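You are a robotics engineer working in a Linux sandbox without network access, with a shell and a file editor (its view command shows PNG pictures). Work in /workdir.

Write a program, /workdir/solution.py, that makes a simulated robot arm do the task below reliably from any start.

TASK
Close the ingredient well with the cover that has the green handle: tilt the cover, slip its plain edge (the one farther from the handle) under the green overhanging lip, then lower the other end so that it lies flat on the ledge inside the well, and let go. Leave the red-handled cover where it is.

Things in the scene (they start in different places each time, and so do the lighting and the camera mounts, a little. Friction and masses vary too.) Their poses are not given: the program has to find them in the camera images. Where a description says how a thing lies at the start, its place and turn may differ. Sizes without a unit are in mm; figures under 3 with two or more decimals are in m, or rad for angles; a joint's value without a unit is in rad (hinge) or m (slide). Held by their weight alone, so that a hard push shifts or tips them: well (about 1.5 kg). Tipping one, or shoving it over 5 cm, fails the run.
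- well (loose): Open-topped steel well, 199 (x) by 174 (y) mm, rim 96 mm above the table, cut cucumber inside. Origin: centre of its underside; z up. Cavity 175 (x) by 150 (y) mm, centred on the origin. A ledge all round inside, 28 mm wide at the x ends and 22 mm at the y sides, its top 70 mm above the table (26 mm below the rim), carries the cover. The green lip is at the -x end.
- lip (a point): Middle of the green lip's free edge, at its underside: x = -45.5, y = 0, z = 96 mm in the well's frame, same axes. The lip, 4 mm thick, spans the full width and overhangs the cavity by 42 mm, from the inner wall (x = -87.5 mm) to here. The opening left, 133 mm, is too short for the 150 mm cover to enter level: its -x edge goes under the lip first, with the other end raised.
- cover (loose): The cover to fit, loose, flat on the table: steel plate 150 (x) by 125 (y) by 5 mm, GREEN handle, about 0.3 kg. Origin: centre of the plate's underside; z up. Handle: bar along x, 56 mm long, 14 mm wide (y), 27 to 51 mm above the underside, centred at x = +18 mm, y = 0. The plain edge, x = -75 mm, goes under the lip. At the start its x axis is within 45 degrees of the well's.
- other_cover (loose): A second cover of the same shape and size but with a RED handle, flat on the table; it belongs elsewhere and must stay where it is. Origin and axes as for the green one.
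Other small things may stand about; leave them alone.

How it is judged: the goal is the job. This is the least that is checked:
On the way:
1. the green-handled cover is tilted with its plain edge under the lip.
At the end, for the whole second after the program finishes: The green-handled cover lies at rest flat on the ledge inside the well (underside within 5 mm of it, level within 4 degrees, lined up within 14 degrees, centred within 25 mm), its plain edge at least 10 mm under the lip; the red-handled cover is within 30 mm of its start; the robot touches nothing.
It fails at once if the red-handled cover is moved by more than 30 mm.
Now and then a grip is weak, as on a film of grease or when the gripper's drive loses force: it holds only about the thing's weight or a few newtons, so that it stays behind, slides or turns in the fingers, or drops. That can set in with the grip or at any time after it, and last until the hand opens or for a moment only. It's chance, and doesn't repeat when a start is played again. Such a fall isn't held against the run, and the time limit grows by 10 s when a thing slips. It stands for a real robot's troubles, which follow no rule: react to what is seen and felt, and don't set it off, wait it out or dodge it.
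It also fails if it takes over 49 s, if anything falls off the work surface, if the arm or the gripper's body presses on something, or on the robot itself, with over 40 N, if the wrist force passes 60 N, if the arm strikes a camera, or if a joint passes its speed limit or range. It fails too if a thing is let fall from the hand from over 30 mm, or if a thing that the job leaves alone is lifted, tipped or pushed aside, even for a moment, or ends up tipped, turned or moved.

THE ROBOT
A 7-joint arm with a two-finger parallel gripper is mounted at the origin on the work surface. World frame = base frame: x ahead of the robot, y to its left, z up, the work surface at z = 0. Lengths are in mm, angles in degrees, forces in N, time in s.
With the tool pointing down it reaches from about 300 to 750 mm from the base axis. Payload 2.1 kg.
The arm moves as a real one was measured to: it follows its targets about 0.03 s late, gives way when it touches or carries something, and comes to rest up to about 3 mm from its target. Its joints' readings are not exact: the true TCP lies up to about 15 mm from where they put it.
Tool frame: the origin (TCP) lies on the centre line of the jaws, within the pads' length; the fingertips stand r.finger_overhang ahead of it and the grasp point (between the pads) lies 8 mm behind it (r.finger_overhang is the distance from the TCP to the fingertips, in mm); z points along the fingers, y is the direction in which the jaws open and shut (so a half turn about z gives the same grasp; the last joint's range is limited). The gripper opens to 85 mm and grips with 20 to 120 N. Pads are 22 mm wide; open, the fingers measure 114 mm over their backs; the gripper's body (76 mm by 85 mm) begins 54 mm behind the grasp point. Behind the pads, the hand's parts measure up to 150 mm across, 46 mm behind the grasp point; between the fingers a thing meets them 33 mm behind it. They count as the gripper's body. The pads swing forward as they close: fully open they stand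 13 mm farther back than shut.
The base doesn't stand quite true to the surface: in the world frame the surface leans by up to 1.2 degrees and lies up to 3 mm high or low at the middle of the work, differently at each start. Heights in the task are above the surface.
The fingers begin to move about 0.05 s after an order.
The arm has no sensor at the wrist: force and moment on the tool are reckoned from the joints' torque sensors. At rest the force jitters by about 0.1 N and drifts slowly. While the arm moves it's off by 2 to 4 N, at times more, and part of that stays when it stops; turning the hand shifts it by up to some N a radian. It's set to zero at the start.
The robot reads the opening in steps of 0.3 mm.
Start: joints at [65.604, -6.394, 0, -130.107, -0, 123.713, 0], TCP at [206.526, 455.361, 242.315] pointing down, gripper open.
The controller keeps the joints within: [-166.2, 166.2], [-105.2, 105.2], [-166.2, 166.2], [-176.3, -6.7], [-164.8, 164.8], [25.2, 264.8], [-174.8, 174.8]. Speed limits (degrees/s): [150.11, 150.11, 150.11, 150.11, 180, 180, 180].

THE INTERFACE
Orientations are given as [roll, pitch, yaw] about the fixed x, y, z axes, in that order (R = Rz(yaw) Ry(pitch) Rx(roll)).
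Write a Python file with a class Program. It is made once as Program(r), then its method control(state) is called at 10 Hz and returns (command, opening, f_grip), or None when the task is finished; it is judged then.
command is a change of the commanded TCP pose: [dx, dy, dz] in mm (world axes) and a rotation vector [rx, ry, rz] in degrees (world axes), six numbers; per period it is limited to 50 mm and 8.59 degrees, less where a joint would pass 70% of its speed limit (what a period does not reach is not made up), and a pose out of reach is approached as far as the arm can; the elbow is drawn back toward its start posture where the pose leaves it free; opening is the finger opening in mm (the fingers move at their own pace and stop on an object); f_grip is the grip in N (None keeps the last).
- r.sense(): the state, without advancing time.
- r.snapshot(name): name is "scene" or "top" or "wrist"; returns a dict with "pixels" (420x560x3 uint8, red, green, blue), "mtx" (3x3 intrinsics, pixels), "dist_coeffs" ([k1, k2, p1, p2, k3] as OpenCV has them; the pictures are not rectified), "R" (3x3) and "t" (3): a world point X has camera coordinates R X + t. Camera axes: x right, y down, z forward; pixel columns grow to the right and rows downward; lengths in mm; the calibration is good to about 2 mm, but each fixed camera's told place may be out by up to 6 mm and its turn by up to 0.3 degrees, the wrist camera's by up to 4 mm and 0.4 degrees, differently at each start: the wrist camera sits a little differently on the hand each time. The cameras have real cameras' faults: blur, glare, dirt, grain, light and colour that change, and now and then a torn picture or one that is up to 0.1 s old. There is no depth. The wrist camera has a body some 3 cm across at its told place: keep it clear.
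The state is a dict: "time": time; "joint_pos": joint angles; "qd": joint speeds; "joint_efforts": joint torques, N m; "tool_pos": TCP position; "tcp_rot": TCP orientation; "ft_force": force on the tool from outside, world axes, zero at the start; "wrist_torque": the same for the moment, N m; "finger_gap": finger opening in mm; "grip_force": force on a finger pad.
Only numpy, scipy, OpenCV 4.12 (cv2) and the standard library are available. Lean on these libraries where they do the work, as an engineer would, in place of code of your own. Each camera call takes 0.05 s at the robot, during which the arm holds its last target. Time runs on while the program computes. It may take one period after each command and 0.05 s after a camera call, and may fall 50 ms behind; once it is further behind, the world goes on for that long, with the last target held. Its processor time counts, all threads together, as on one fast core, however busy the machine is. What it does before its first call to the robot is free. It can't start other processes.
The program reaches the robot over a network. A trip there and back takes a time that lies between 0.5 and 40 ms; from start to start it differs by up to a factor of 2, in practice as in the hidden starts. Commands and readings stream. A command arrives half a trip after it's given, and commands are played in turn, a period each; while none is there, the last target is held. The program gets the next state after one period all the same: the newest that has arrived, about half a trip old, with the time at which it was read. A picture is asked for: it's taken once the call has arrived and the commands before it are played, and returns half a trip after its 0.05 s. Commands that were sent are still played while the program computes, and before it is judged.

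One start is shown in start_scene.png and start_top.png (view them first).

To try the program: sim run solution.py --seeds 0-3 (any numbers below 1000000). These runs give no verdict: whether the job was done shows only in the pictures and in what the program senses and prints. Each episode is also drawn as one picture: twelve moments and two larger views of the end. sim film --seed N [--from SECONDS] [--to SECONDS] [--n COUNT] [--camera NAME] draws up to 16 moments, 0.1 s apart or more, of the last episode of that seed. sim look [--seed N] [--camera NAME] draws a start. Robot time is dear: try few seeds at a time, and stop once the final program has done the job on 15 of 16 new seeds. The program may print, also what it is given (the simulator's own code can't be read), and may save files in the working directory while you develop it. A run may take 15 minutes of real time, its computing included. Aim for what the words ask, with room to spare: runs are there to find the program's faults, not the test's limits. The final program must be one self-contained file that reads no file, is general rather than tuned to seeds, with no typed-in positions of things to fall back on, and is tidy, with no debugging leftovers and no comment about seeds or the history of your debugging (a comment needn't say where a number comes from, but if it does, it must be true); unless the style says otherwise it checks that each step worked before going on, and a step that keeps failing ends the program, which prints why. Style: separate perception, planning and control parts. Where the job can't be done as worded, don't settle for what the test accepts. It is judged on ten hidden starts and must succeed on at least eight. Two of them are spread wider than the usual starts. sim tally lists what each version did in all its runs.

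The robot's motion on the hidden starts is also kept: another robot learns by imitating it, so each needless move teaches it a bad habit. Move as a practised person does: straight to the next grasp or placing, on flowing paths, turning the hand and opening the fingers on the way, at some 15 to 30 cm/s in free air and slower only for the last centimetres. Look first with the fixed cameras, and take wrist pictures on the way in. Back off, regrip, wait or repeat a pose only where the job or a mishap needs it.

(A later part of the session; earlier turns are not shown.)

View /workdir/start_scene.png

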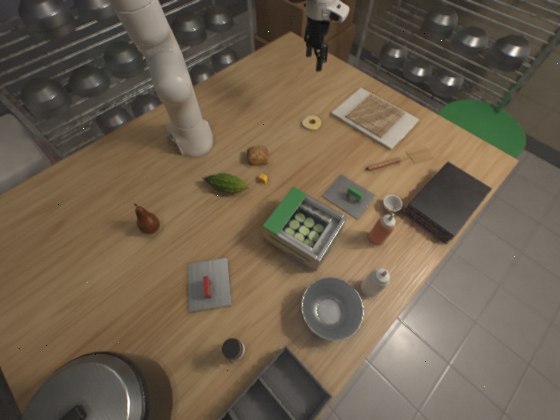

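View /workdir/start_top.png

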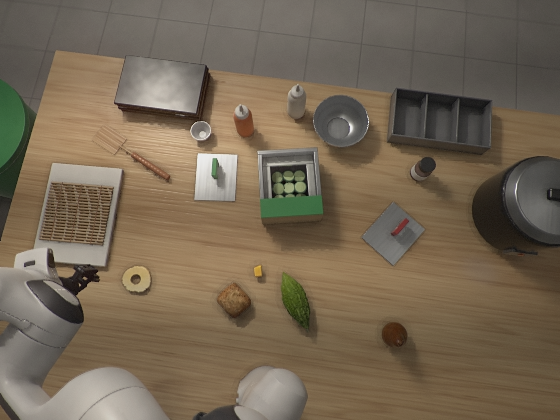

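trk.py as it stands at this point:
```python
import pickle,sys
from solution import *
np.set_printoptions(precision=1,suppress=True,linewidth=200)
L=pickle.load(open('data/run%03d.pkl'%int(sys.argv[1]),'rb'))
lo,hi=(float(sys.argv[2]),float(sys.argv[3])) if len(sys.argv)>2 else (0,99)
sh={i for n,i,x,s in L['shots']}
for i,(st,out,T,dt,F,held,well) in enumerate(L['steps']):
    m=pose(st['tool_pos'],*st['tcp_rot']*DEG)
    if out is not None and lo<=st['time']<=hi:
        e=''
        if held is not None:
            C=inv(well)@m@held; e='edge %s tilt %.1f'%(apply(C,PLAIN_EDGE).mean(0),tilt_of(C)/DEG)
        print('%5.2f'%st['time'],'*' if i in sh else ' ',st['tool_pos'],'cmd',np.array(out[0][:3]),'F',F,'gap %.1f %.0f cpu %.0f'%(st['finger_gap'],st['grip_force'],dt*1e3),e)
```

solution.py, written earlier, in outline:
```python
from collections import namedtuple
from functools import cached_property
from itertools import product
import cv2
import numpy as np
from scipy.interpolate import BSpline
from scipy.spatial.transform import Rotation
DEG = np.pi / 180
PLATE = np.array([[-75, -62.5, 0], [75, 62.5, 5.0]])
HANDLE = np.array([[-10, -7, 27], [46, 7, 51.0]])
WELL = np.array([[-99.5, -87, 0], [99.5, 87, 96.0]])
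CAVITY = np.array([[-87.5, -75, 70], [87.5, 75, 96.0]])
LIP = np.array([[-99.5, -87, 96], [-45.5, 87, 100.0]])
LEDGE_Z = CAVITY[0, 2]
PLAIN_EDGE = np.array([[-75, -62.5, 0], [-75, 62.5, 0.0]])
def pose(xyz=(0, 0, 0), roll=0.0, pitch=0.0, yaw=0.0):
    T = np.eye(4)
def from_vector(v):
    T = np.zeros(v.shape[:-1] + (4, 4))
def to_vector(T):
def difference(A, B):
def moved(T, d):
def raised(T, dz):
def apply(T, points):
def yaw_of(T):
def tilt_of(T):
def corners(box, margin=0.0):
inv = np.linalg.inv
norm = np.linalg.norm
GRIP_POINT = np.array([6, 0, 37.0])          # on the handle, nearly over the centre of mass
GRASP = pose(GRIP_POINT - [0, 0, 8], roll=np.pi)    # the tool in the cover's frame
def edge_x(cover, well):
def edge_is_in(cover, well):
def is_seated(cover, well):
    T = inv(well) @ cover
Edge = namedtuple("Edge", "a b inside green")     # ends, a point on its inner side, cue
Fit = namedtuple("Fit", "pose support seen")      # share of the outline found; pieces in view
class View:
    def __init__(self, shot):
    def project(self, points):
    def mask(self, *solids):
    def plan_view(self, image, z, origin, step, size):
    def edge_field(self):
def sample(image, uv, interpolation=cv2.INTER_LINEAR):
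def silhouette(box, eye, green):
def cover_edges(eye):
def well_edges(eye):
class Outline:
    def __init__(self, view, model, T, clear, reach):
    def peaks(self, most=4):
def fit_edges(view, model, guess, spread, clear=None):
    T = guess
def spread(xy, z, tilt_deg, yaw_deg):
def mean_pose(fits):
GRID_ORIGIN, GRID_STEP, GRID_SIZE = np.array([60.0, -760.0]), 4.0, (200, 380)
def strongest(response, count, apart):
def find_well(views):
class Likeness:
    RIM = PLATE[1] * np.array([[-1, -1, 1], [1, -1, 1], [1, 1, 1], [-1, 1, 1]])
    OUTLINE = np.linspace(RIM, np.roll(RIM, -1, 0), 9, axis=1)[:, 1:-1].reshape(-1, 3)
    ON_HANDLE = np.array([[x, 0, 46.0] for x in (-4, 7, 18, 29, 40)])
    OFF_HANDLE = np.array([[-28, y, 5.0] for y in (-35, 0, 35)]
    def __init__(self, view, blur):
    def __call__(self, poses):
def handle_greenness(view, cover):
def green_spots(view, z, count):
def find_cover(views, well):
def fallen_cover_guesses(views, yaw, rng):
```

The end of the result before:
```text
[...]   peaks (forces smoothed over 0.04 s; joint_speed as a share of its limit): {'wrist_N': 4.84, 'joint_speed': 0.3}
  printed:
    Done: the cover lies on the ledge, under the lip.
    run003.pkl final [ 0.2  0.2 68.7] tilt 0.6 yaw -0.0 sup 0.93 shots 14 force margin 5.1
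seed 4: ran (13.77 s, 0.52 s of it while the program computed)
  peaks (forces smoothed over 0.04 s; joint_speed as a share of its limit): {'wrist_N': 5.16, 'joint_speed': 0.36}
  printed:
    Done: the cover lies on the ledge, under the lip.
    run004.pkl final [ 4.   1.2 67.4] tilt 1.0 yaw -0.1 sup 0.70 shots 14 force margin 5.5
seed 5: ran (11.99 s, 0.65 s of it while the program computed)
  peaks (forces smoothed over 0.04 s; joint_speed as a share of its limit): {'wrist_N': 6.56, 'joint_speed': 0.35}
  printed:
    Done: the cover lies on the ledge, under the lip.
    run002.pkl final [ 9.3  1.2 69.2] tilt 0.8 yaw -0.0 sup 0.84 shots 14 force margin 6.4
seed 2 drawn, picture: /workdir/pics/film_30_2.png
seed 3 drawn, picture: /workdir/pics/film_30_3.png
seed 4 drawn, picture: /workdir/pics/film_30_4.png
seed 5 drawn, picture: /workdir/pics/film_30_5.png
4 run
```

```bash
cd /workdir; python3 trk.py 5 5; python3 show.py 5; cp pics/s.png pics/s1.png; python3 trk.py 2 3; python3 show.py 2
```

View /workdir/pics/s1.png

View /workdir/pics/s.png

```text
1.98 wrist cover 1 [ 9.1  0.7  9.5  1.  -0.3 -0.6] 0.81 49
2.35 wrist cover 1 [ 0.9 -1.1  0.5  1.1 -0.7  0.3] 0.83 48
2.72 wrist cover 1 [-1.4 -0.2 -2.   0.1  1.6  0.1] 0.71 45
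3.98 wrist cover 1 [-0.6  0.8 -1.2  0.5 -1.7  0.1] 0.90 29
4.34 wrist cover 1 [ 0.2  0.1  0.1  0.  -0.1 -0.1] 0.89 29
6.01 wrist cover 2 [-0.2  0.4 -1.6  0.  -5.  -0.1] 0.80 28
6.01 wrist well_ 1 [-0.   2.9 -1.8 -0.   0.   0.1] 0.60 43
6.17 wrist cover 1 [-0.2  0.   0.2 -0.  -0.4 -0. ] 0.72 28
6.17 wrist well_ 1 [ 1.   1.5 -1.8 -0.5 -0.6  0. ] 0.82 44
6.53 wrist cover 1 [ 0.4 -0.2  0.5 -0.   0.1 -0. ] 0.70 28
6.53 wrist well_ 1 [-0.4  0.6 -0.8 -0.1 -0.2  0.2] 0.73 27
6.89 wrist cover 2 [-0.2  1.5  0.   0.1  3.5  0. ] 0.74 29
6.89 wrist well_ 1 [ 0.1 -0.9 -1.5  0.  -0.   0.1] 0.90 17
7.06 wrist cover 2 [-1.1  0.   1.8 -0.1  3.7  0. ] 0.29 49
9.02 wrist cover 1 [ -1.   -0.1 -15.4   0.6  -2.   -0.1] 0.73 50
9.02 wrist well_ 1 [ 1.1 -0.2  0.7 -0.  -0.6 -0.1] 0.76 69
9.28 wrist cover 1 [-0.4  0.2 -1.5  0.2 -1.   0.1] 0.79 47
9.75 wrist cover 1 [-0.4 -0.3 -1.2 -0.1 -0.7 -0.4] 0.77 45
11.02 wrist cover 1 [ 0.   1.3 -1.8  0.2 -1.4  0. ] 0.79 29
11.58 wrist cover 1 [-0.1  0.1  0.2  0.   0.1  0. ] 0.78 29
11.58 wrist well_ 1 [-0.6 -0.1 -0.5 -0.2  0.   0.1] 0.71 64
12.25 wrist cover 1 [ 0.   0.  -0.1  0.   0.1  0. ] 0.72 14
14.82 wrist cover 1 [ 2.3 -0.3 -1.1  0.6  1.  -0.1] 0.85 28
14.82 wrist well_ 1 [ 0.  -1.2 -1.8  0.   0.1  0.1] 0.79 81
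2.48 wrist cover 1 [ 2.4  8.8  4.1  0.6  0.1 -0.6] 0.74 49
2.84 wrist cover 1 [-2.8  1.1  2.4  1.1 -0.   0.5] 0.83 48
3.20 wrist cover 1 [-1.7  0.6  1.6  0.3 -0.1  0.2] 0.83 45
4.56 wrist cover 1 [-1.1  1.8  0.6  0.1 -0.4 -0.2] 0.93 28
4.92 wrist cover 1 [-0.  -0.1  0.  -0.   0.1  0. ] 0.92 28
6.59 wrist cover 1 [-0.2  0.1 -0.1  0.   0.1 -0. ] 0.87 28
6.59 wrist well_ 1 [ 2.4 -2.9 -7.2  0.1 -0.3  0.3] 0.61 46
7.05 wrist cover 1 [0.3 0.  0.1 0.  0.  0. ] 0.90 28
7.05 wrist well_ 1 [-0.4 -1.1  2.8 -0.  -0.1 -0. ] 0.90 24
7.41 wrist cover 1 [-0. -0. -0.  0. -0.  0.] 0.85 28
7.41 wrist well_ 1 [-0.9  2.1  2.4  0.2 -0.6  0.1] 0.77 42
7.87 wrist cover 1 [-0.   0.1 -0.   0.   0.2 -0. ] 0.75 15
7.87 wrist well_ 1 [-0.6  1.1  2.1  0.5 -0.   0.1] 0.69 50
8.22 wrist cover 1 [-0.  -0.  -0.  -0.   0.2 -0. ] 0.74 13
10.69 wrist cover 1 [10.8 -0.6 -0.   0.3 -1.   0.1] 0.84 30
10.69 wrist well_ 1 [-0.1 -1.7  1.4  0.2 -0.  -0. ] 0.80 73
Traceback (most recent call last):
  File "/workdir/trk.py", line 5, in <module>
    lo,hi=(float(sys.argv[2]),float(sys.argv[3])) if len(sys.argv)>2 else (0,99)
                                    ~~~~~~~~^^^
IndexError: list index out of range
Traceback (most recent call last):
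  File "/workdir/trk.py", line 5, in <module>
    lo,hi=(float(sys.argv[2]),float(sys.argv[3])) if len(sys.argv)>2 else (0,99)
                                    ~~~~~~~~^^^
IndexError: list index out of range
```

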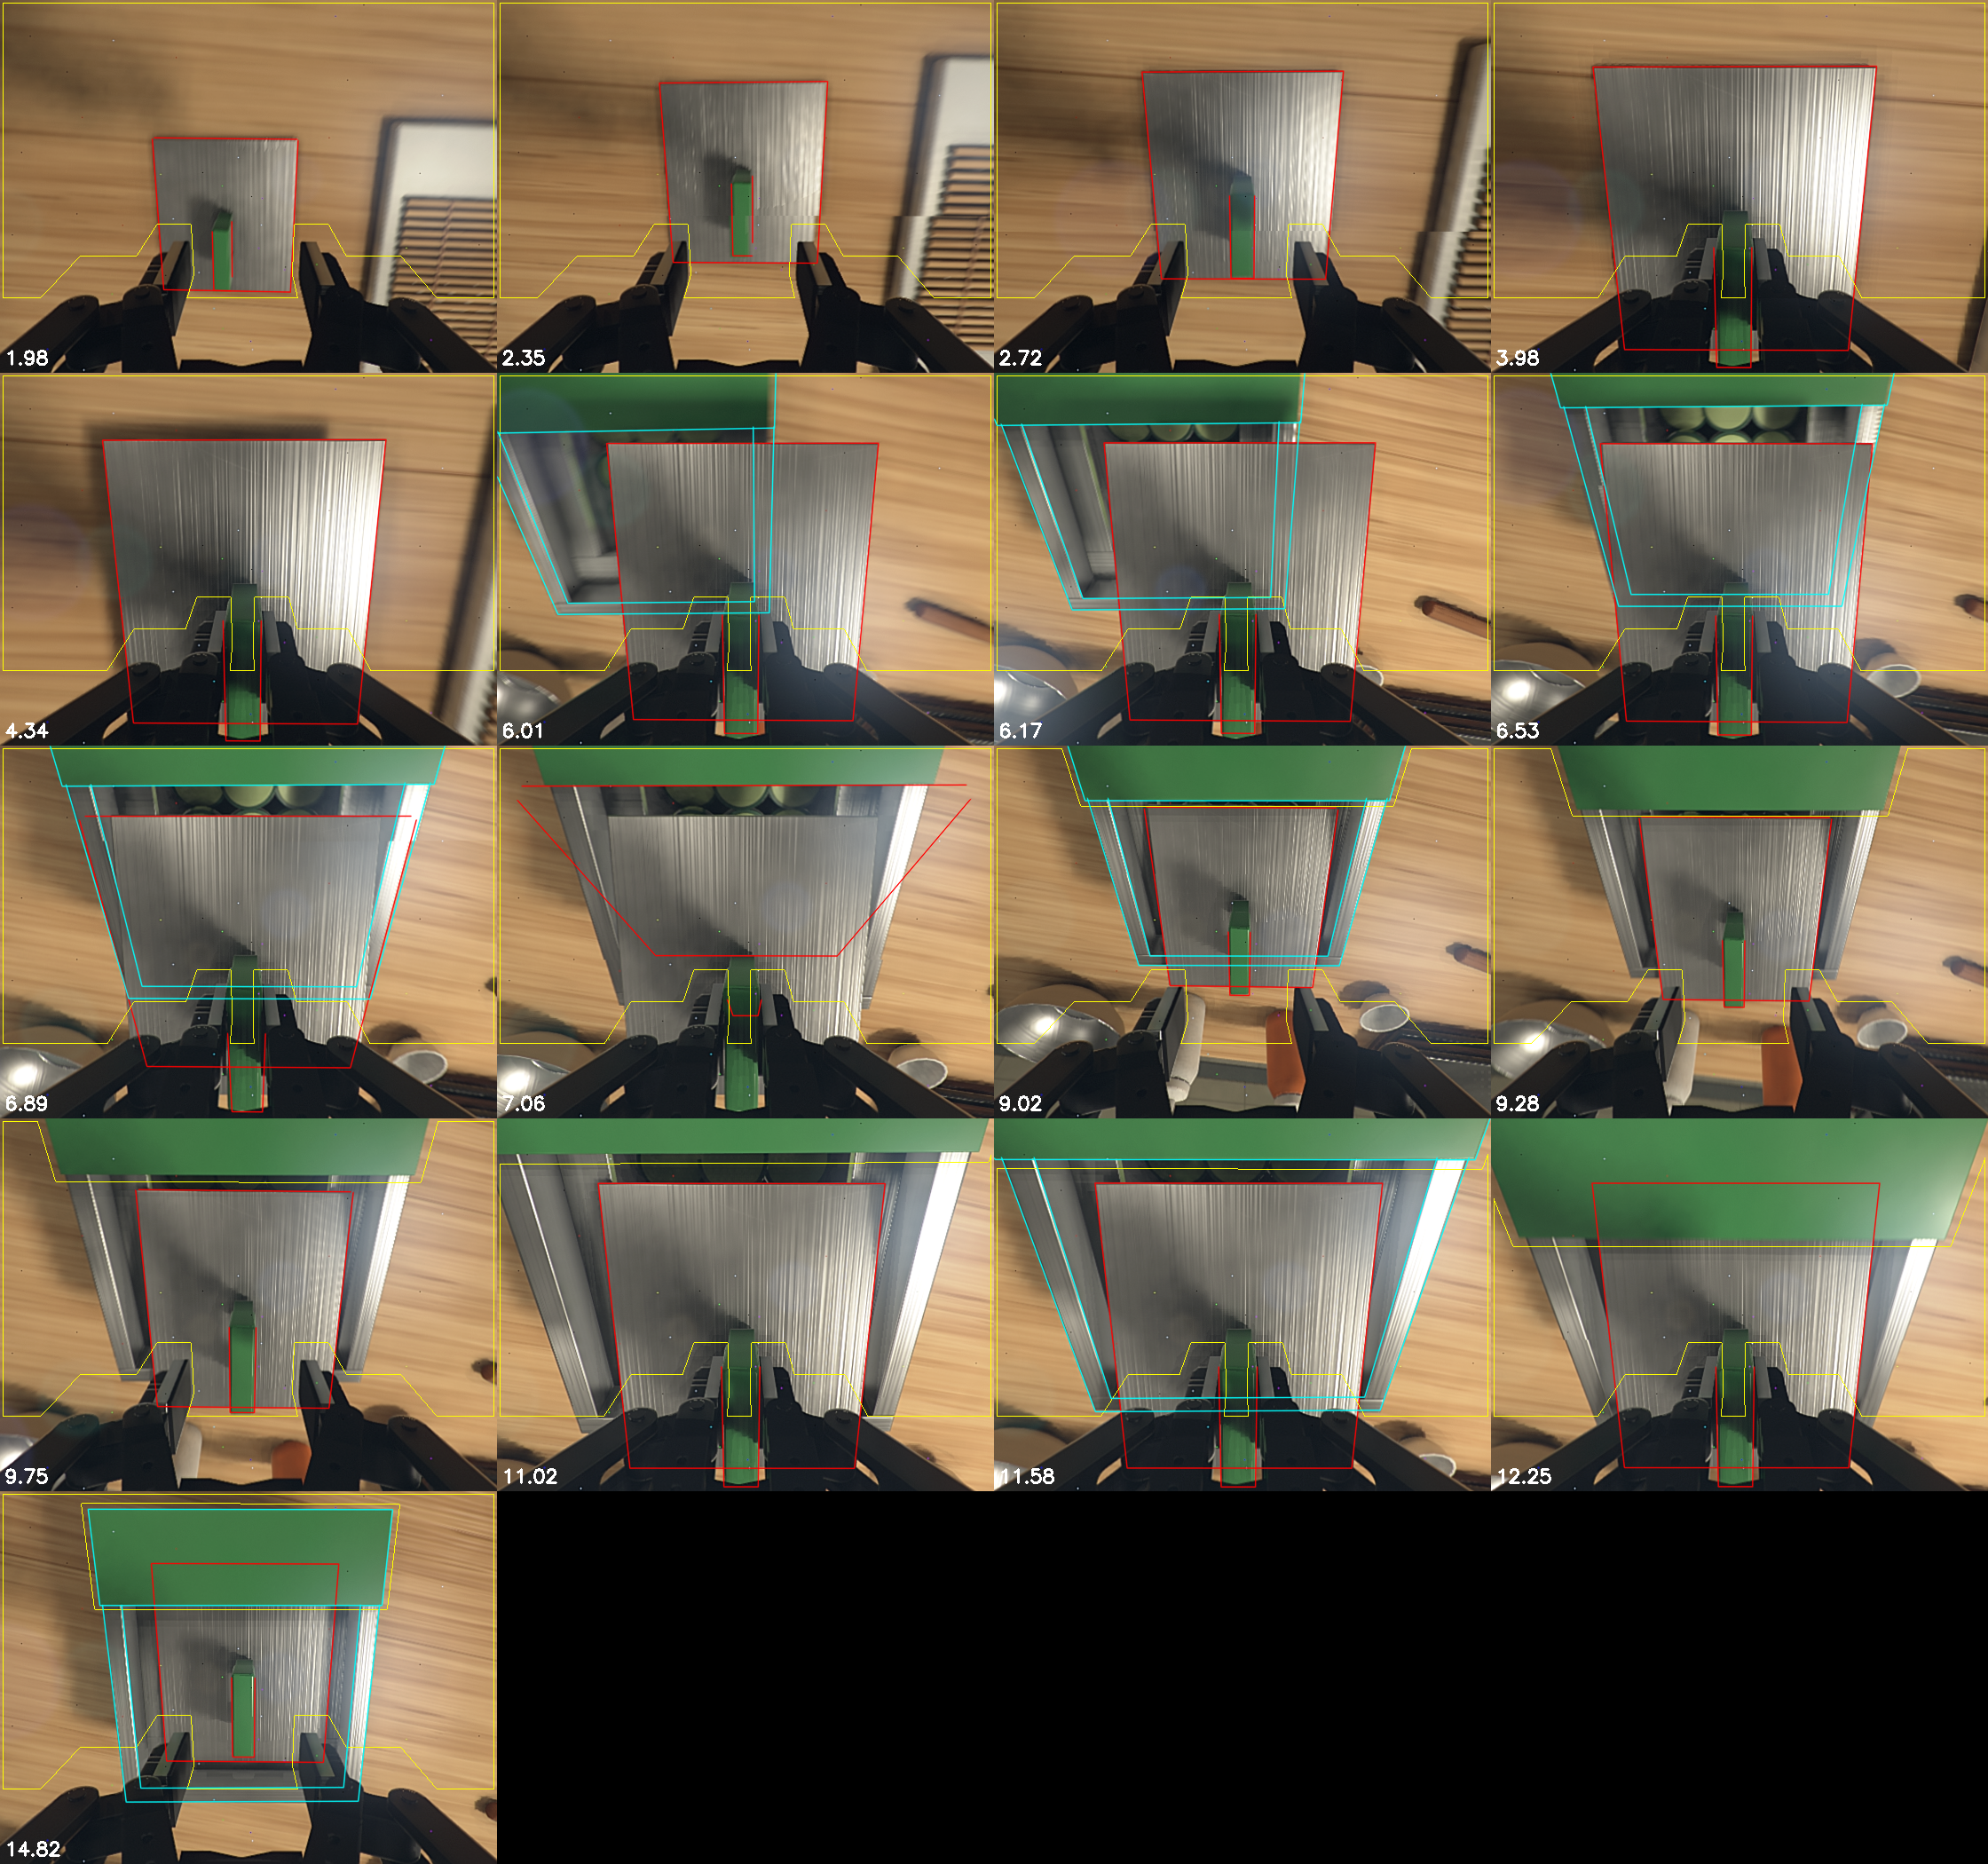

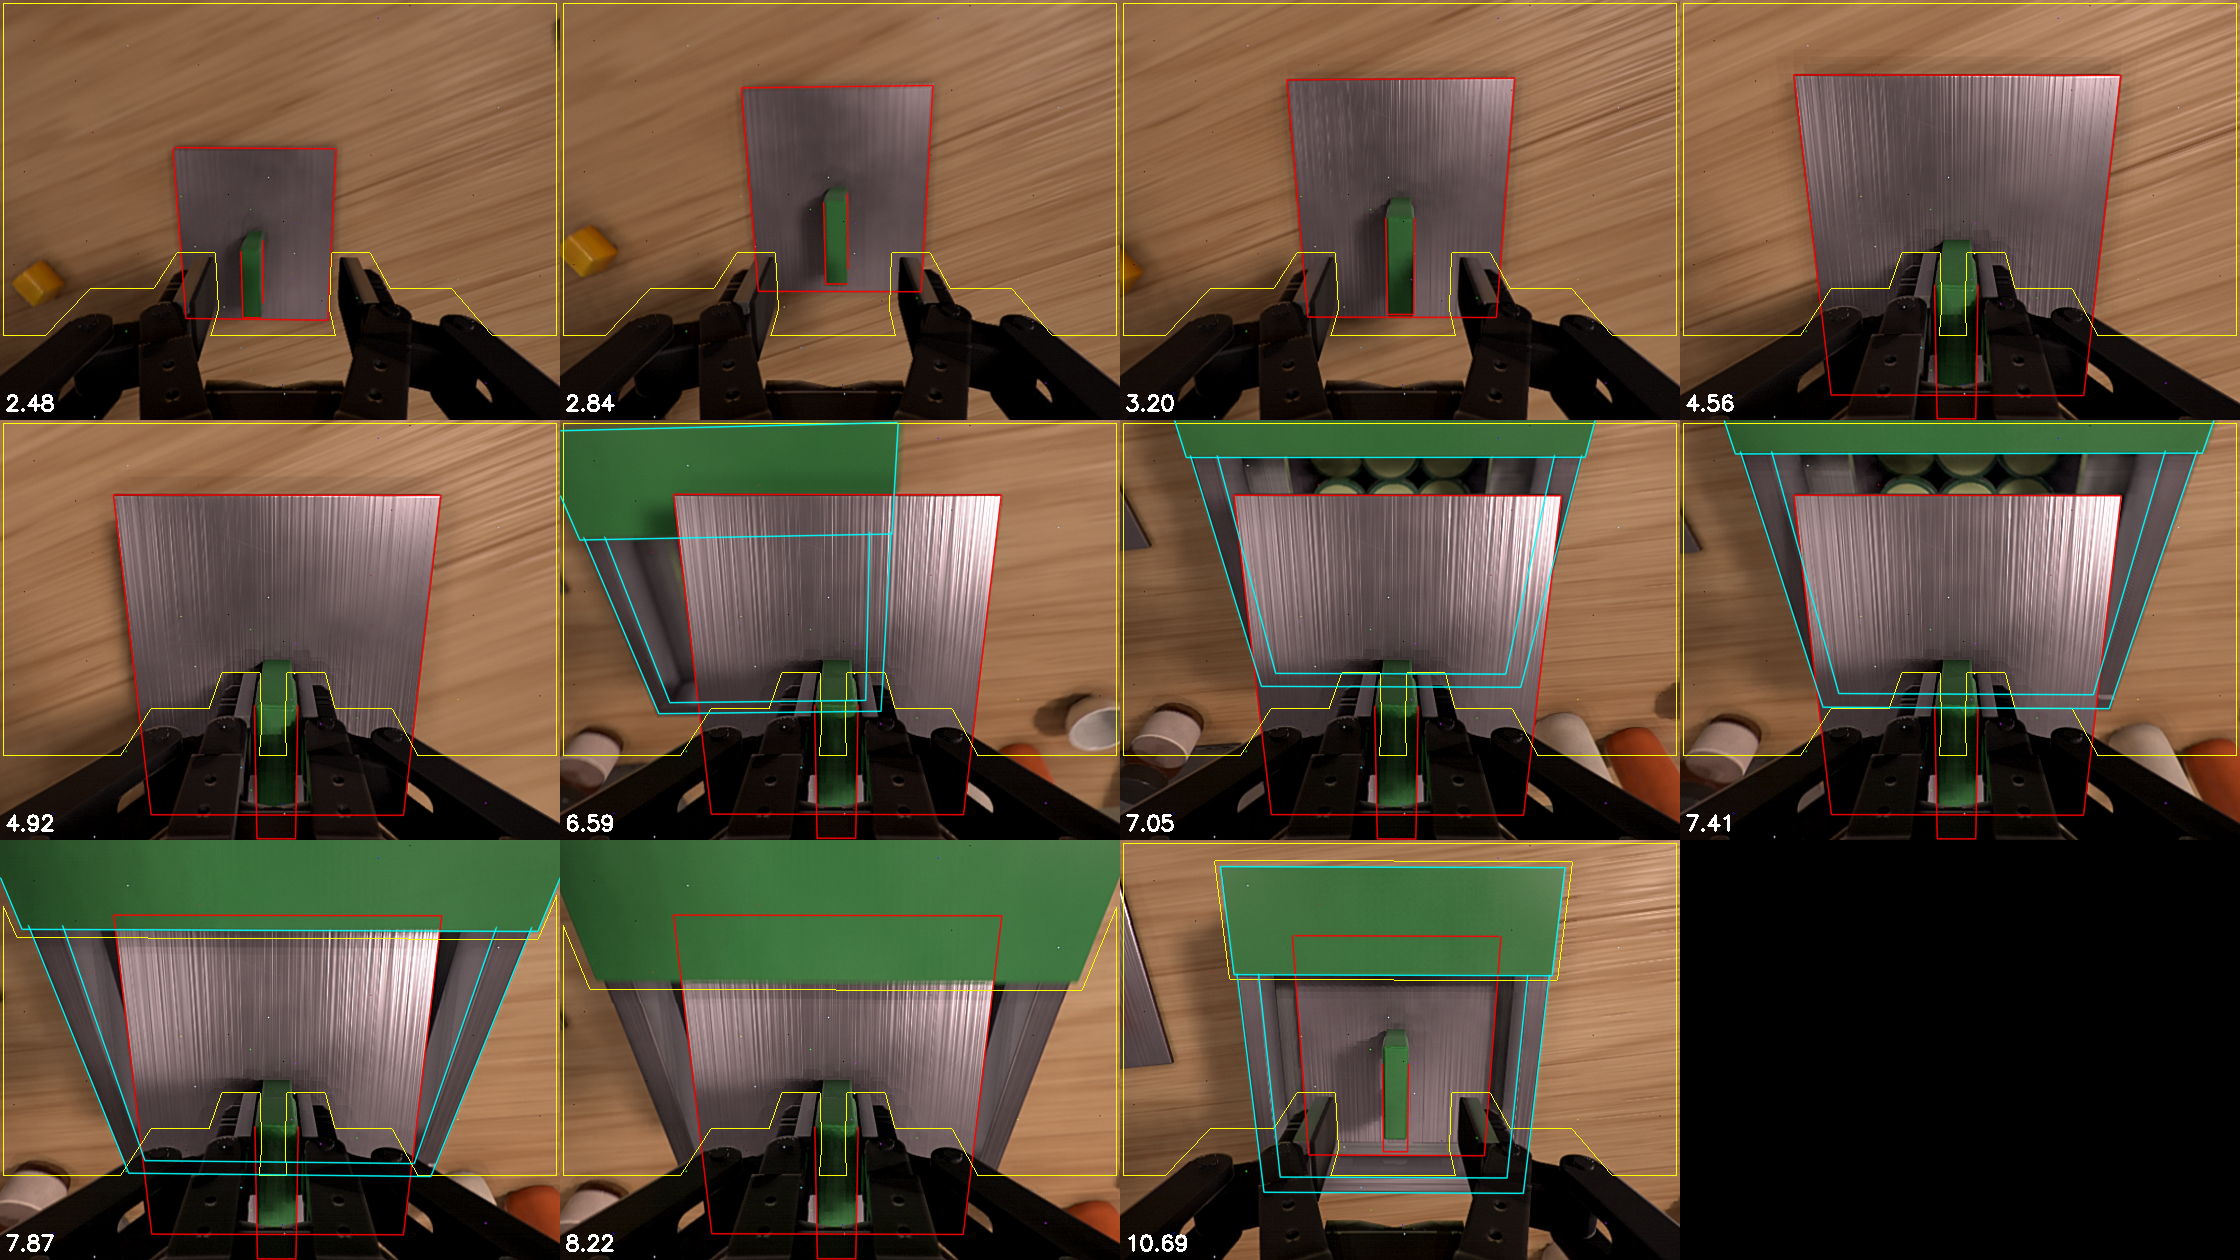

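```bash
cd /workdir; python3 trk.py 5 3.5 16 | cut -c1-150; cat > meas.py <<'E'
import pickle
from solution import *
np.set_printoptions(precision=1,suppress=True,linewidth=200)
crops=[]
for r in (2,3,4,5):
  L=pickle.load(open('data/run%03d.pkl'%r,'rb'))
  for f in [f for f in L['fits'] if L['shots'][f[0]][0]=='wrist'][1:4]:
    x=L['shots'][f[0]][2]; v=View(x); T=f[3][0]
    xs=np.arange(-20,0,.2); g=sample(v.green,v.project(apply(T,np.array([[[a,y,5] for a in xs] for y in (-3,0,3)])))).mean(0)
    xe=np.arange(36,56,.2); h=sample(v.green,v.project(apply(T,np.array([[[a,y,51] for a in xe] for y in (-3,0,3)])))).mean(0)
    ys=np.arange(-12,12,.2); k=sample(v.green,v.project(apply(T,np.array([[[x,a,51] for a in ys] for x in (10,20,30)])))).mean(0)
    d=lambda g:g[6:]-g[:-6]
    print(r,'foot %.1f (%.2f) end %.1f sides %.1f %.1f'%(xs[3+d(g).argmax()],d(g).max(),xe[3+d(h).argmin()],ys[3+d(k).argmax()],ys[3+d(k).argmin()]),apply(inv(T),v.pose[None,:3,3]))
    crops.append(cv2.resize(x['pixels'][180:400,220:340,::-1],None,fx=2.5,fy=2.5,interpolation=cv2.INTER_CUBIC))
cv2.imwrite('pics/c.png',np.vstack([np.hstack(crops[:6]),np.hstack(crops[6:])]))
E
python3 meas.py
```

View /workdir/pics/c.png

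```text
 3.52   [388.7 385.   37.9] cmd [0. 0. 0.] F [ 0.4 -2.3 -0.5] gap 50.1 0 cpu 0 
 3.62   [389.  385.9  37.7] cmd [0. 0. 0.] F [ 0.8 -1.7  0.5] gap 46.5 0 cpu 0 
 3.72   [389.8 386.7  39. ] cmd [0. 0. 0.] F [-0.6 -1.  -1.1] gap 31.6 0 cpu 0 
 3.82   [389.5 386.5  39. ] cmd [0. 0. 0.] F [-0.1 -5.1  4.9] gap 16.8 4 cpu 0 
 3.92 * [389.4 386.5  39.2] cmd [ 0. -0.  7.] F [0.3 0.6 0.1] gap 13.2 70 cpu 36 edge [-129.4  379.9   -2.8] tilt 2.4
 4.08   [389.4 386.5  39.9] cmd [ 0.1 -0.2 14. ] F [ 0.6  0.1 -4.5] gap 13.2 69 cpu 0 edge [-129.4  379.7   -2.2] tilt 2.4
 4.18   [389.8 386.8  46.9] cmd [ 0.4 -0.8 21. ] F [-1.9 -0.  -6.5] gap 13.2 69 cpu 0 edge [-129.   380.     4.8] tilt 2.5
 4.28 * [390.6 387.4  66.2] cmd [ 0.8 -1.8 21.9] F [ 1.4  1.7 -6.7] gap 13.2 69 cpu 40 edge [-127.8  380.7   24. ] tilt 2.7
 4.44   [390.1 385.4  94.8] cmd [ 1.5 -3.  21.7] F [ 0.3  2.  -3.6] gap 13.2 69 cpu 0 edge [-128.9  378.8   52.9] tilt 2.5
 4.54   [390.9 383.1 108.4] cmd [ 2.5 -5.  21.2] F [-0.   0.5 -5.5] gap 13.2 69 cpu 0 edge [-128.6  376.3   66.5] tilt 2.4
 4.64   [393.7 379.9 132.9] cmd [ 4.6 -9.  20.1] F [ 0.5  0.2 -4.7] gap 13.2 69 cpu 0 edge [-126.4  372.7   91. ] tilt 2.4
 4.74   [396.7 372.6 158.3] cmd [  8.8 -17.2  12.8] F [-0.4  1.9 -2.1] gap 13.2 69 cpu 0 edge [-125.1  364.9  116.7] tilt 2.1
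 4.84   [402.3 359.5 175.3] cmd [ 10.8 -22.1   5.8] F [-1.6  2.9 -0.5] gap 13.2 69 cpu 1 edge [-122.6  350.7  134. ] tilt 1.5
 4.94   [414.  338.9 182.8] cmd [ 11.  -23.5   4.5] F [0.  0.2 0.1] gap 13.7 31 cpu 1 edge [-115.4  327.6  141.6] tilt 1.0
 5.04   [427.9 314.  185.6] cmd [ 11.1 -24.2   3.7] F [-0.2 -0.2 -1.3] gap 12.9 73 cpu 0 edge [-106.7  299.5  143.2] tilt 1.6
 5.14   [438.6 289.9 189.2] cmd [ 10.7 -23.5   3.1] F [ 0.2  0.1 -2. ] gap 12.9 73 cpu 0 edge [-100.4  272.7  144.6] tilt 3.2
 5.24   [448.  266.5 194. ] cmd [ 10.3 -22.9   2.7] F [-1.9  1.6 -1.3] gap 12.9 73 cpu 0 edge [-95.  246.8 146.6] tilt 5.2
 5.34   [458.2 242.8 197.1] cmd [ 10.1 -22.4   2.3] F [-0.8  0.4 -0.9] gap 12.9 73 cpu 0 edge [-88.7 220.4 147.1] tilt 7.1
 5.44   [468.7 219.8 198.8] cmd [  9.8 -21.9   2.1] F [-0.9  1.6 -2.8] gap 12.9 73 cpu 1 edge [-81.8 194.6 146. ] tilt 9.1
 5.54   [478.5 197.9 200.6] cmd [  9.7 -21.5   1.8] F [-0.6 -0.1 -0.4] gap 12.9 73 cpu 0 edge [-75.3 170.1 145.1] tilt 11.2
 5.64   [487.6 176.3 202.7] cmd [  9.6 -21.1   1.5] F [-0.3  2.3 -0.8] gap 12.9 73 cpu 0 edge [-69.3 146.1 144.7] tilt 13.1
 5.74   [497.  154.8 204.5] cmd [  9.4 -20.7   1.1] F [-0.2  0.5 -1.3] gap 12.9 73 cpu 0 edge [-63.1 122.2 144.2] tilt 14.9
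 5.84   [506.4 133.4 205.6] cmd [  9.1 -19.6   0.5] F [-0.5  0.  -1.9] gap 12.9 73 cpu 0 edge [-56.8  98.3 143.1] tilt 16.6
 5.94 * [515.4 112.7 206.2] cmd [  7.4 -17.5   1.1] F [ 1.2  1.4 -0.7] gap 12.9 73 cpu 89 edge [-48.2  74.7 138. ] tilt 19.1
 6.11 * [521.2  95.5 206.5] cmd [  6.9 -14.9  -1.6] F [-0.3  3.1 -1.4] gap 12.9 73 cpu 63 edge [-45.3  55.5 139. ] tilt 19.7
 6.27   [527.7  80.9 207.6] cmd [  5.8 -12.1  -3.8] F [-1.1 -0.3 -1.5] gap 12.9 73 cpu 0 edge [-41.7  39.5 139.7] tilt 20.0
 6.37   [533.9  66.1 204.8] cmd [ 4.  -8.5 -5.8] F [-0.3  0.2 -0.4] gap 12.9 73 cpu 0 edge [-38.8  23.5 136.9] tilt 20.0
 6.47 * [540.   53.5 199.3] cmd [ 1.6 -4.6 -7.9] F [-0.9 -1.5 -0.7] gap 12.9 73 cpu 51 edge [-34.6   8.4 132.3] tilt 19.7
 6.63   [543.2  50.3 192. ] cmd [ 0.5 -2.1 -8.7] F [-0.5  0.2  1.9] gap 12.9 73 cpu 0 edge [-32.1   4.5 124.7] tilt 19.9
 6.73   [543.7  48.4 186.2] cmd [-0.3 -0.2 -8.4] F [ 1.6 -0.3  1. ] gap 12.9 73 cpu 0 edge [-31.6   2.6 118.5] tilt 20.3
 6.83 * [543.6  44.2 175. ] cmd [-0.2 -0.1 -4.2] F [-0.  -2.5  0.4] gap 12.9 73 cpu 117 edge [-41.8   0.8 138.4] tilt 1.0
 6.99 * [543.7  46.4 166.5] cmd [ 0.1 -0.2 -5.5] F [ 0.1 -1.   0.4] gap 12.9 73 cpu 89 edge [-41.2   2.9 129.4] tilt 1.4
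 7.16   [544.6  45.9 166.4] cmd [ 0.2 -0.4 -8.6] F [ 0.5 -0.3  1.4] gap 12.9 73 cpu 0 edge [-40.1   2.3 128.6] tilt 2.0
 7.26   [545.   45.1 160.9] cmd [ 0.2 -0.4 -8.6] F [ 0.2 -0.1  1.3] gap 12.9 73 cpu 0 edge [-39.1   1.4 120.9] tilt 3.6
 7.36   [543.7  44.9 148.9] cmd [ 0.2 -0.4 -8.6] F [1.1 0.6 0. ] gap 12.9 73 cpu 1 edge [-39.3   1.5 106.4] tilt 5.6
 7.46   [545.4  44.7 141.5] cmd [ 0.2 -0.4 -8.6] F [-4.4 -1.7 12. ] gap 12.9 76 cpu 0 edge [-36.2   1.1  96.1] tilt 7.9
 7.56   [548.   45.4 141.1] cmd [ 1.9  1.5 16.8] F [-2.7 -2.4 15.8] gap 12.9 76 cpu 0 edge [-32.    1.2  93.1] tilt 10.1
 7.66   [550.1  46.1 140.7] cmd [ 0.  0. -2.] F [-2.5 -3.5  2. ] gap 12.9 76 cpu 0 edge [-29.3   1.5  91.9] tilt 10.7
 7.76   [550.1  48.  142.2] cmd [ 0.  0. -2.] F [ 1.1  0.5 -2.4] gap 12.9 74 cpu 0 edge [-30.1   3.   95.4] tilt 9.0
 7.86   [548.5  46.2 140.9] cmd [ 0.  0. -2.] F [ 0.8 -0.8 -2.8] gap 12.9 74 cpu 0 edge [-32.2   1.9  94.3] tilt 8.9
 7.96   [548.1  45.9 139.2] cmd [0. 0. 0.] F [-0.7 -2.   4.8] gap 12.9 75 cpu 0 edge [-32.5   1.7  92.3] tilt 9.2
 8.06   [548.7  47.  139.5] cmd [0. 0. 0.] F [1.9 0.9 1.1] gap 16.5 0 cpu 0 edge [-31.6   2.6  92.4] tilt 9.3
 8.16   [548.7  46.9 138.8] cmd [-3.  -0.6  6.3] F [ 0.5 -0.2  0.9] gap 31.1 0 cpu 0 edge [-31.7   2.6  91.8] tilt 9.3
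 8.26   [549.2  46.4 139.9] cmd [-6.1 -1.1 12.6] F [ 0.1 -0.  -2.1] gap 46.2 0 cpu 0 edge [-31.1   1.8  92.8] tilt 9.3
 8.36   [547.9  46.4 148.2] cmd [-8.7 -1.6 17.9] F [ 1.1  0.1 -2.7] gap 50.1 0 cpu 1 edge [-32.2   1.9 100.8] tilt 9.6
 8.46   [540.3  45.8 165.1] cmd [-8.2 -1.5 16.9] F [ 3.3 -0.7 -2.4] gap 50.1 0 cpu 0 edge [-39.5   2.9 117.7] tilt 9.7
 8.56   [529.6  43.2 186.2] cmd [-5.7 -1.  11.8] F [-0.4  0.6 -0.8] gap 50.1 0 cpu 1 edge [-50.3   2.6 138.9] tilt 9.7
 8.66   [520.5  40.2 202.4] cmd [-3.6 -0.7  7.5] F [0.5 0.6 0.1] gap 50.1 0 cpu 0 edge [-59.7   1.5 155.3] tilt 9.6
 8.76   [515.9  40.1 210.4] cmd [-1.4 -0.3  2.8] F [ 0.6 -1.3 -1.4] gap 50.1 0 cpu 0 edge [-64.2   2.3 163.5] tilt 9.5
 8.86   [514.1  40.6 213.6] cmd [-0.8 -0.1  1.6] F [1.4 0.3 0.6] gap 50.1 0 cpu 0 edge [-65.9   3.1 166.7] tilt 9.4
 8.96 * [513.5  40.1 214.8] cmd [ 3.2  0.7 -3.8] F [ 1.8  0.7 -2. ] gap 50.1 0 cpu 49 edge [-66.1   2.9 167.9] tilt 9.0
 9.12   [512.1  40.1 214. ] cmd [ 5.   1.1 -6.3] F [-0.2 -0.2  1.4] gap 50.1 0 cpu 0 edge [-67.9   3.2 167.8] tilt 8.4
 9.22 * [513.4  41.3 208.8] cmd [ 4.6  1.  -7.3] F [-1.3 -1.1  1.7] gap 50.1 0 cpu 25 edge [-67.6   4.1 164.9] tilt 6.6
 9.38   [523.6  42.2 201.9] cmd [ 4.6  1.  -7.7] F [-2.4  0.5  1.4] gap 50.1 0 cpu 0 edge [-58.8   2.9 160.2] tilt 4.6
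 9.48   [523.8  42.9 193.9] cmd [ 4.5  1.  -8.2] F [-2.1 -0.2  1.5] gap 50.1 0 cpu 0 edge [-59.8   3.6 154.8] tilt 2.8
 9.58   [529.8  43.9 186.2] cmd [ 4.3  1.  -8.7] F [0.7 1.7 0.7] gap 50.1 0 cpu 0 edge [-54.8   3.3 149.1] tilt 1.4
 9.68 * [535.4  44.9 177.1] cmd [ 3.5  0.8 -9.2] F [ 0.9 -0.   0.3] gap 50.1 0 cpu 29 edge [-50.    3.2 142.1] tilt 1.4
 9.85   [540.1  45.9 168.8] cmd [ 3.1  0.7 -8.6] F [-0.6 -0.5  0.8] gap 50.1 0 cpu 0 edge [-45.9   3.3 135. ] tilt 2.2
 9.95   [540.5  46.4 161.8] cmd [ 2.7  0.7 -8.3] F [-0.   0.6  2.1] gap 50.1 0 cpu 0 edge [-46.    3.9 129.2] tilt 3.0
10.05   [544.3  47.2 151. ] cmd [ 2.3  0.6 -7.5] F [ 1. -0.  0.] gap 50.1 0 cpu 0 edge [-42.6   4.1 119.6] tilt 3.9
10.15   [548.2  48.1 142.1] cmd [ 1.9  0.5 -7. ] F [-1.  -1.  -0.3] gap 50.1 0 cpu 0 edge [-38.9   4.2 111.2] tilt 4.3
10.25   [550.   48.5 135.9] cmd [ 1.6  0.4 -6.4] F [-0.6 -1.3  0. ] gap 50.1 0 cpu 0 edge [-37.4   4.3 105.3] tilt 4.5
10.35   [551.2  48.8 130. ] cmd [ 0.7  0.2 -2.9] F [-0.1  0.3  0.4] gap 50.1 0 cpu 1 edge [-36.3   4.4  99.6] tilt 4.7
10.45   [552.7  49.2 124.3] cmd [ 0.2  0.1 -1. ] F [ 0.7 -0.  -0.2] gap 50.1 0 cpu 1 edge [-34.8   4.5  93.9] tilt 4.7
10.55   [553.6  49.4 121.9] cmd [0. 0. 0.] F [-0.4 -0.8  0.5] gap 50.1 0 cpu 0 edge [-33.9   4.5  91.5] tilt 4.7
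10.65   [554.1  49.4 122.3] cmd [0. 0. 0.] F [0.8 0.1 0.5] gap 46.5 0 cpu 0 edge [-33.4   4.4  91.8] tilt 4.6
10.75   [554.3  49.4 122.5] cmd [0. 0. 0.] F [1.3 0.3 0.1] gap 31.6 0 cpu 1 edge [-33.2   4.4  91.9] tilt 4.6
10.85   [554.3  49.5 122.4] cmd [0. 0. 0.] F [ 0.  -6.3  1.5] gap 16.8 4 cpu 0 edge [-33.2   4.6  91.9] tilt 4.6
10.95 * [554.4  49.4 122.8] cmd [-0.9 -0.6  3. ] F [ 1.1 -0.9 -0.9] gap 13.2 68 cpu 38 edge [-30.5   3.7  67.5] tilt 13.4
11.12   [554.6  49.3 123.1] cmd [-0.9 -0.6  3. ] F [ 1.   0.4 -2. ] gap 13.2 68 cpu 1 edge [-30.2   3.5  67.5] tilt 13.6
11.22   [554.3  48.6 125. ] cmd [-0.9 -0.6  3. ] F [ 0.5  1.  -3.2] gap 13.2 68 cpu 1 edge [-29.7   2.6  68. ] tilt 14.7
11.32   [552.   47.8 128.1] cmd [-0.9 -0.6  3. ] F [-0.6 -1.9 -3.9] gap 13.2 68 cpu 0 edge [-31.    2.1  69.7] tilt 15.8
11.42   [550.9  47.3 131.7] cmd [-0.9 -0.6  3. ] F [ 0.2  0.8 -3. ] gap 13.2 68 cpu 2 edge [-31.3   1.6  72. ] tilt 16.9
11.52 * [550.4  46.8 134.8] cmd [-3.4 -0.8  0.9] F [ 1.3  0.8 -5.1] gap 13.2 68 cpu 37 edge [-30.5   1.   74.3] tilt 17.9
11.68   [547.5  46.2 135.9] cmd [-5.  -1.  -0.3] F [ 1.8 -0.1 -3.4] gap 13.2 68 cpu 0 edge [-32.9   0.9  74.6] tilt 18.5
11.78   [544.6  45.4 136.1] cmd [-5.3 -1.1 -0.3] F [ 3.2  0.1 -1.1] gap 13.2 68 cpu 0 edge [-35.5   0.6  74.5] tilt 18.9
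11.88   [538.2  44.1 135.5] cmd [-5.5 -1.2 -0.4] F [ 0.9  0.1 -2.5] gap 13.2 68 cpu 0 edge [-42.1   0.7  74.1] tilt 18.8
11.98   [532.5  42.9 135.5] cmd [-5.7 -1.2 -0.7] F [ 0.3  1.4 -0.8] gap 13.2 68 cpu 0 edge [-48.    0.7  74.1] tilt 18.8
12.08   [527.1  41.8 135.1] cmd [-5.3 -1.2 -1.4] F [ 1.4 -0.  -3.6] gap 13.2 68 cpu 0 edge [-53.6   0.8  74. ] tilt 18.7
12.18 * [521.5  40.8 133.8] cmd [-3.6 -0.8 -2.2] F [ 1.3  1.7 -0.4] gap 13.2 68 cpu 23 edge [-59.7   1.1  73.3] tilt 18.2
12.35   [516.8  39.8 132.2] cmd [-1.1 -0.3 -2.7] F [ 1.9  0.3 -0.5] gap 13.2 68 cpu 1 edge [-65.4   1.1  72.9] tilt 17.3
12.45   [512.2  39.6 129.5] cmd [ 0.1 -0.  -3. ] F [-0.6  1.3 -0.6] gap 13.2 68 cpu 1 edge [-71.5   1.8  72.6] tilt 15.5
12.55   [511.3  39.4 127.8] cmd [ 0.6  0.1 -3.1] F [-0.7 -0.  -0.4] gap 13.2 68 cpu 2 edge [-74.1   1.9  73.3] tilt 13.6
12.65   [512.9  39.5 124.9] cmd [ 0.9  0.2 -3.1] F [-1.  -0.6  0.5] gap 13.2 68 cpu 0 edge [-74.2   1.7  73. ] tilt 11.6
12.75   [513.9  39.7 120.9] cmd [ 1.   0.2 -2.9] F [-1.1  1.1 -1.4] gap 13.2 68 cpu 0 edge [-74.8   1.7  71.8] tilt 9.5
12.85   [514.9  39.7 117.8] cmd [ 1.1  0.2 -2.8] F [-1.6 -1.   1.4] gap 13.2 68 cpu 1 edge [-75.3   1.5  71.3] tilt 7.6
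12.95   [516.1  39.6 115.5] cmd [ 1.1  0.2 -2.6] F [ 0.5  0.7 -0.2] gap 13.2 68 cpu 2 edge [-75.4   1.2  71.4] tilt 5.8
13.05   [517.2  39.7 112.9] cmd [ 1.1  0.2 -2.5] F [ 0.5  0.4 -0.5] gap 13.2 68 cpu 1 edge [-75.5   1.   71.3] tilt 4.0
13.15   [518.4  39.9 110.1] cmd [ 0.8  0.2 -1.9] F [-1.6 -0.5  0.6] gap 13.2 68 cpu 0 edge [-75.3   1.1  70.9] tilt 2.3
13.25   [519.8  40.1 107.7] cmd [ 0.1  0.  -0.2] F [-0.6  0.3  0.6] gap 13.2 68 cpu 0 edge [-74.7   1.   70.6] tilt 0.9
13.35   [521.6  40.3 106.7] cmd [ 0.  0. -2.] F [ 0.4 -0.7 -1.3] gap 13.2 68 cpu 0 edge [-73.4   0.8  70.6] tilt 0.4
13.45   [521.8  40.4 106.6] cmd [ 0.  0. -2.] F [-1.7 -1.  -0.1] gap 13.2 68 cpu 2 edge [-73.1   0.8  70.5] tilt 0.4
13.55   [520.6  40.4 105.3] cmd [ 0.  0. -2.] F [-1.6  0.   1.1] gap 13.2 68 cpu 0 edge [-74.4   1.1  69.3] tilt 0.4
13.65   [521.5  40.5 104.7] cmd [ 0.  0. -2.] F [1.6 1.3 2.6] gap 13.2 69 cpu 0 edge [-73.3   1.   68.4] tilt 0.4
13.75   [521.8  40.5 104.2] cmd [0. 0. 0.] F [-0.3  0.2  6. ] gap 13.2 69 cpu 0 edge [-73.    0.9  67.9] tilt 0.5
13.85   [521.8  40.5 103.9] cmd [0. 0. 0.] F [ 1.7 -0.3  1.9] gap 16.8 0 cpu 1 edge [-73.1   1.   67.6] tilt 0.5
13.95   [521.1  40.6 101.2] cmd [-0.   0.1  7. ] F [0.2 0.4 1.4] gap 31.4 0 cpu 0 edge [-73.9   1.2  65.2] tilt 0.4
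14.05   [521.9  40.7 101.7] cmd [-0.   0.1 14. ] F [ 0.1  1.  -1.3] gap 46.5 0 cpu 1 edge [-73.    1.1  65.4] tilt 0.4
14.15   [523.4  40.8 110.8] cmd [-0.1  0.2 20. ] F [ 1.5 -0.5 -1.7] gap 50.1 0 cpu 0 edge [-71.2   0.8  74.1] tilt 0.6
14.25   [523.6  41.1 130.1] cmd [-0.1  0.2 19.1] F [ 0.8 -1.4 -0.5] gap 50.1 0 cpu 0 edge [-70.6   0.9  93.3] tilt 0.6
14.35   [523.2  41.4 153.8] cmd [-0.   0.1 13.3] F [-0.8 -1.7  0.7] gap 50.1 0 cpu 0 edge [-70.5   1.  117. ] tilt 0.7
14.45   [522.2  41.5 172. ] cmd [-0.   0.1  8.5] F [-0.3 -0.3  0.8] gap 50.1 0 cpu 0 edge [-71.2   1.2 135.3] tilt 0.6
14.55   [521.8  41.5 181. ] cmd [-0.   0.   3.4] F [-0.6  1.1  0.9] gap 50.1 0 cpu 1 edge [-71.4   1.2 144.4] tilt 0.6
14.65   [522.1  41.5 184.8] cmd [-0.   0.   1.8] F [1.4 0.1 0.4] gap 50.1 0 cpu 0 edge [-71.    1.1 148.3] tilt 0.5
2 foot -7.4 (0.15) end 44.4 sides -6.6 6.4 [[-71.8   9.2 267.4]]
2 foot -7.6 (0.26) end 44.4 sides -6.6 6.2 [[-67.8   2.9 227.3]]
2 foot -7.4 (0.51) end 41.6 sides -6.2 6.2 [[-67.7   1.3 160.3]]
3 foot -6.6 (0.15) end 46.0 sides -6.8 6.8 [[-64.7   9.6 267.7]]
3 foot -7.6 (0.14) end 43.8 sides -6.8 6.8 [[-73.4   3.7 223.1]]
3 foot -7.4 (0.23) end 38.8 sides -6.6 7.0 [[-68.2   2.1 162.2]]
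4 foot -7.0 (0.24) end 45.8 sides -6.6 6.8 [[-72.6   2.6 264.5]]
4 foot -7.2 (0.23) end 44.8 sides -6.8 6.8 [[-70.9   1.9 225.4]]
4 foot -7.2 (0.41) end 37.2 sides -6.4 7.0 [[-69.    2.9 161.7]]
5 foot -8.0 (0.05) end 44.8 sides -8.0 4.4 [[-71.8   8.9 269.2]]
5 foot -2.6 (0.02) end 42.8 sides -6.6 6.6 [[-74.8   2.4 227.9]]
5 foot -7.8 (0.07) end 42.4 sides -6.0 7.2 [[-64.2   3.5 163.6]]
```

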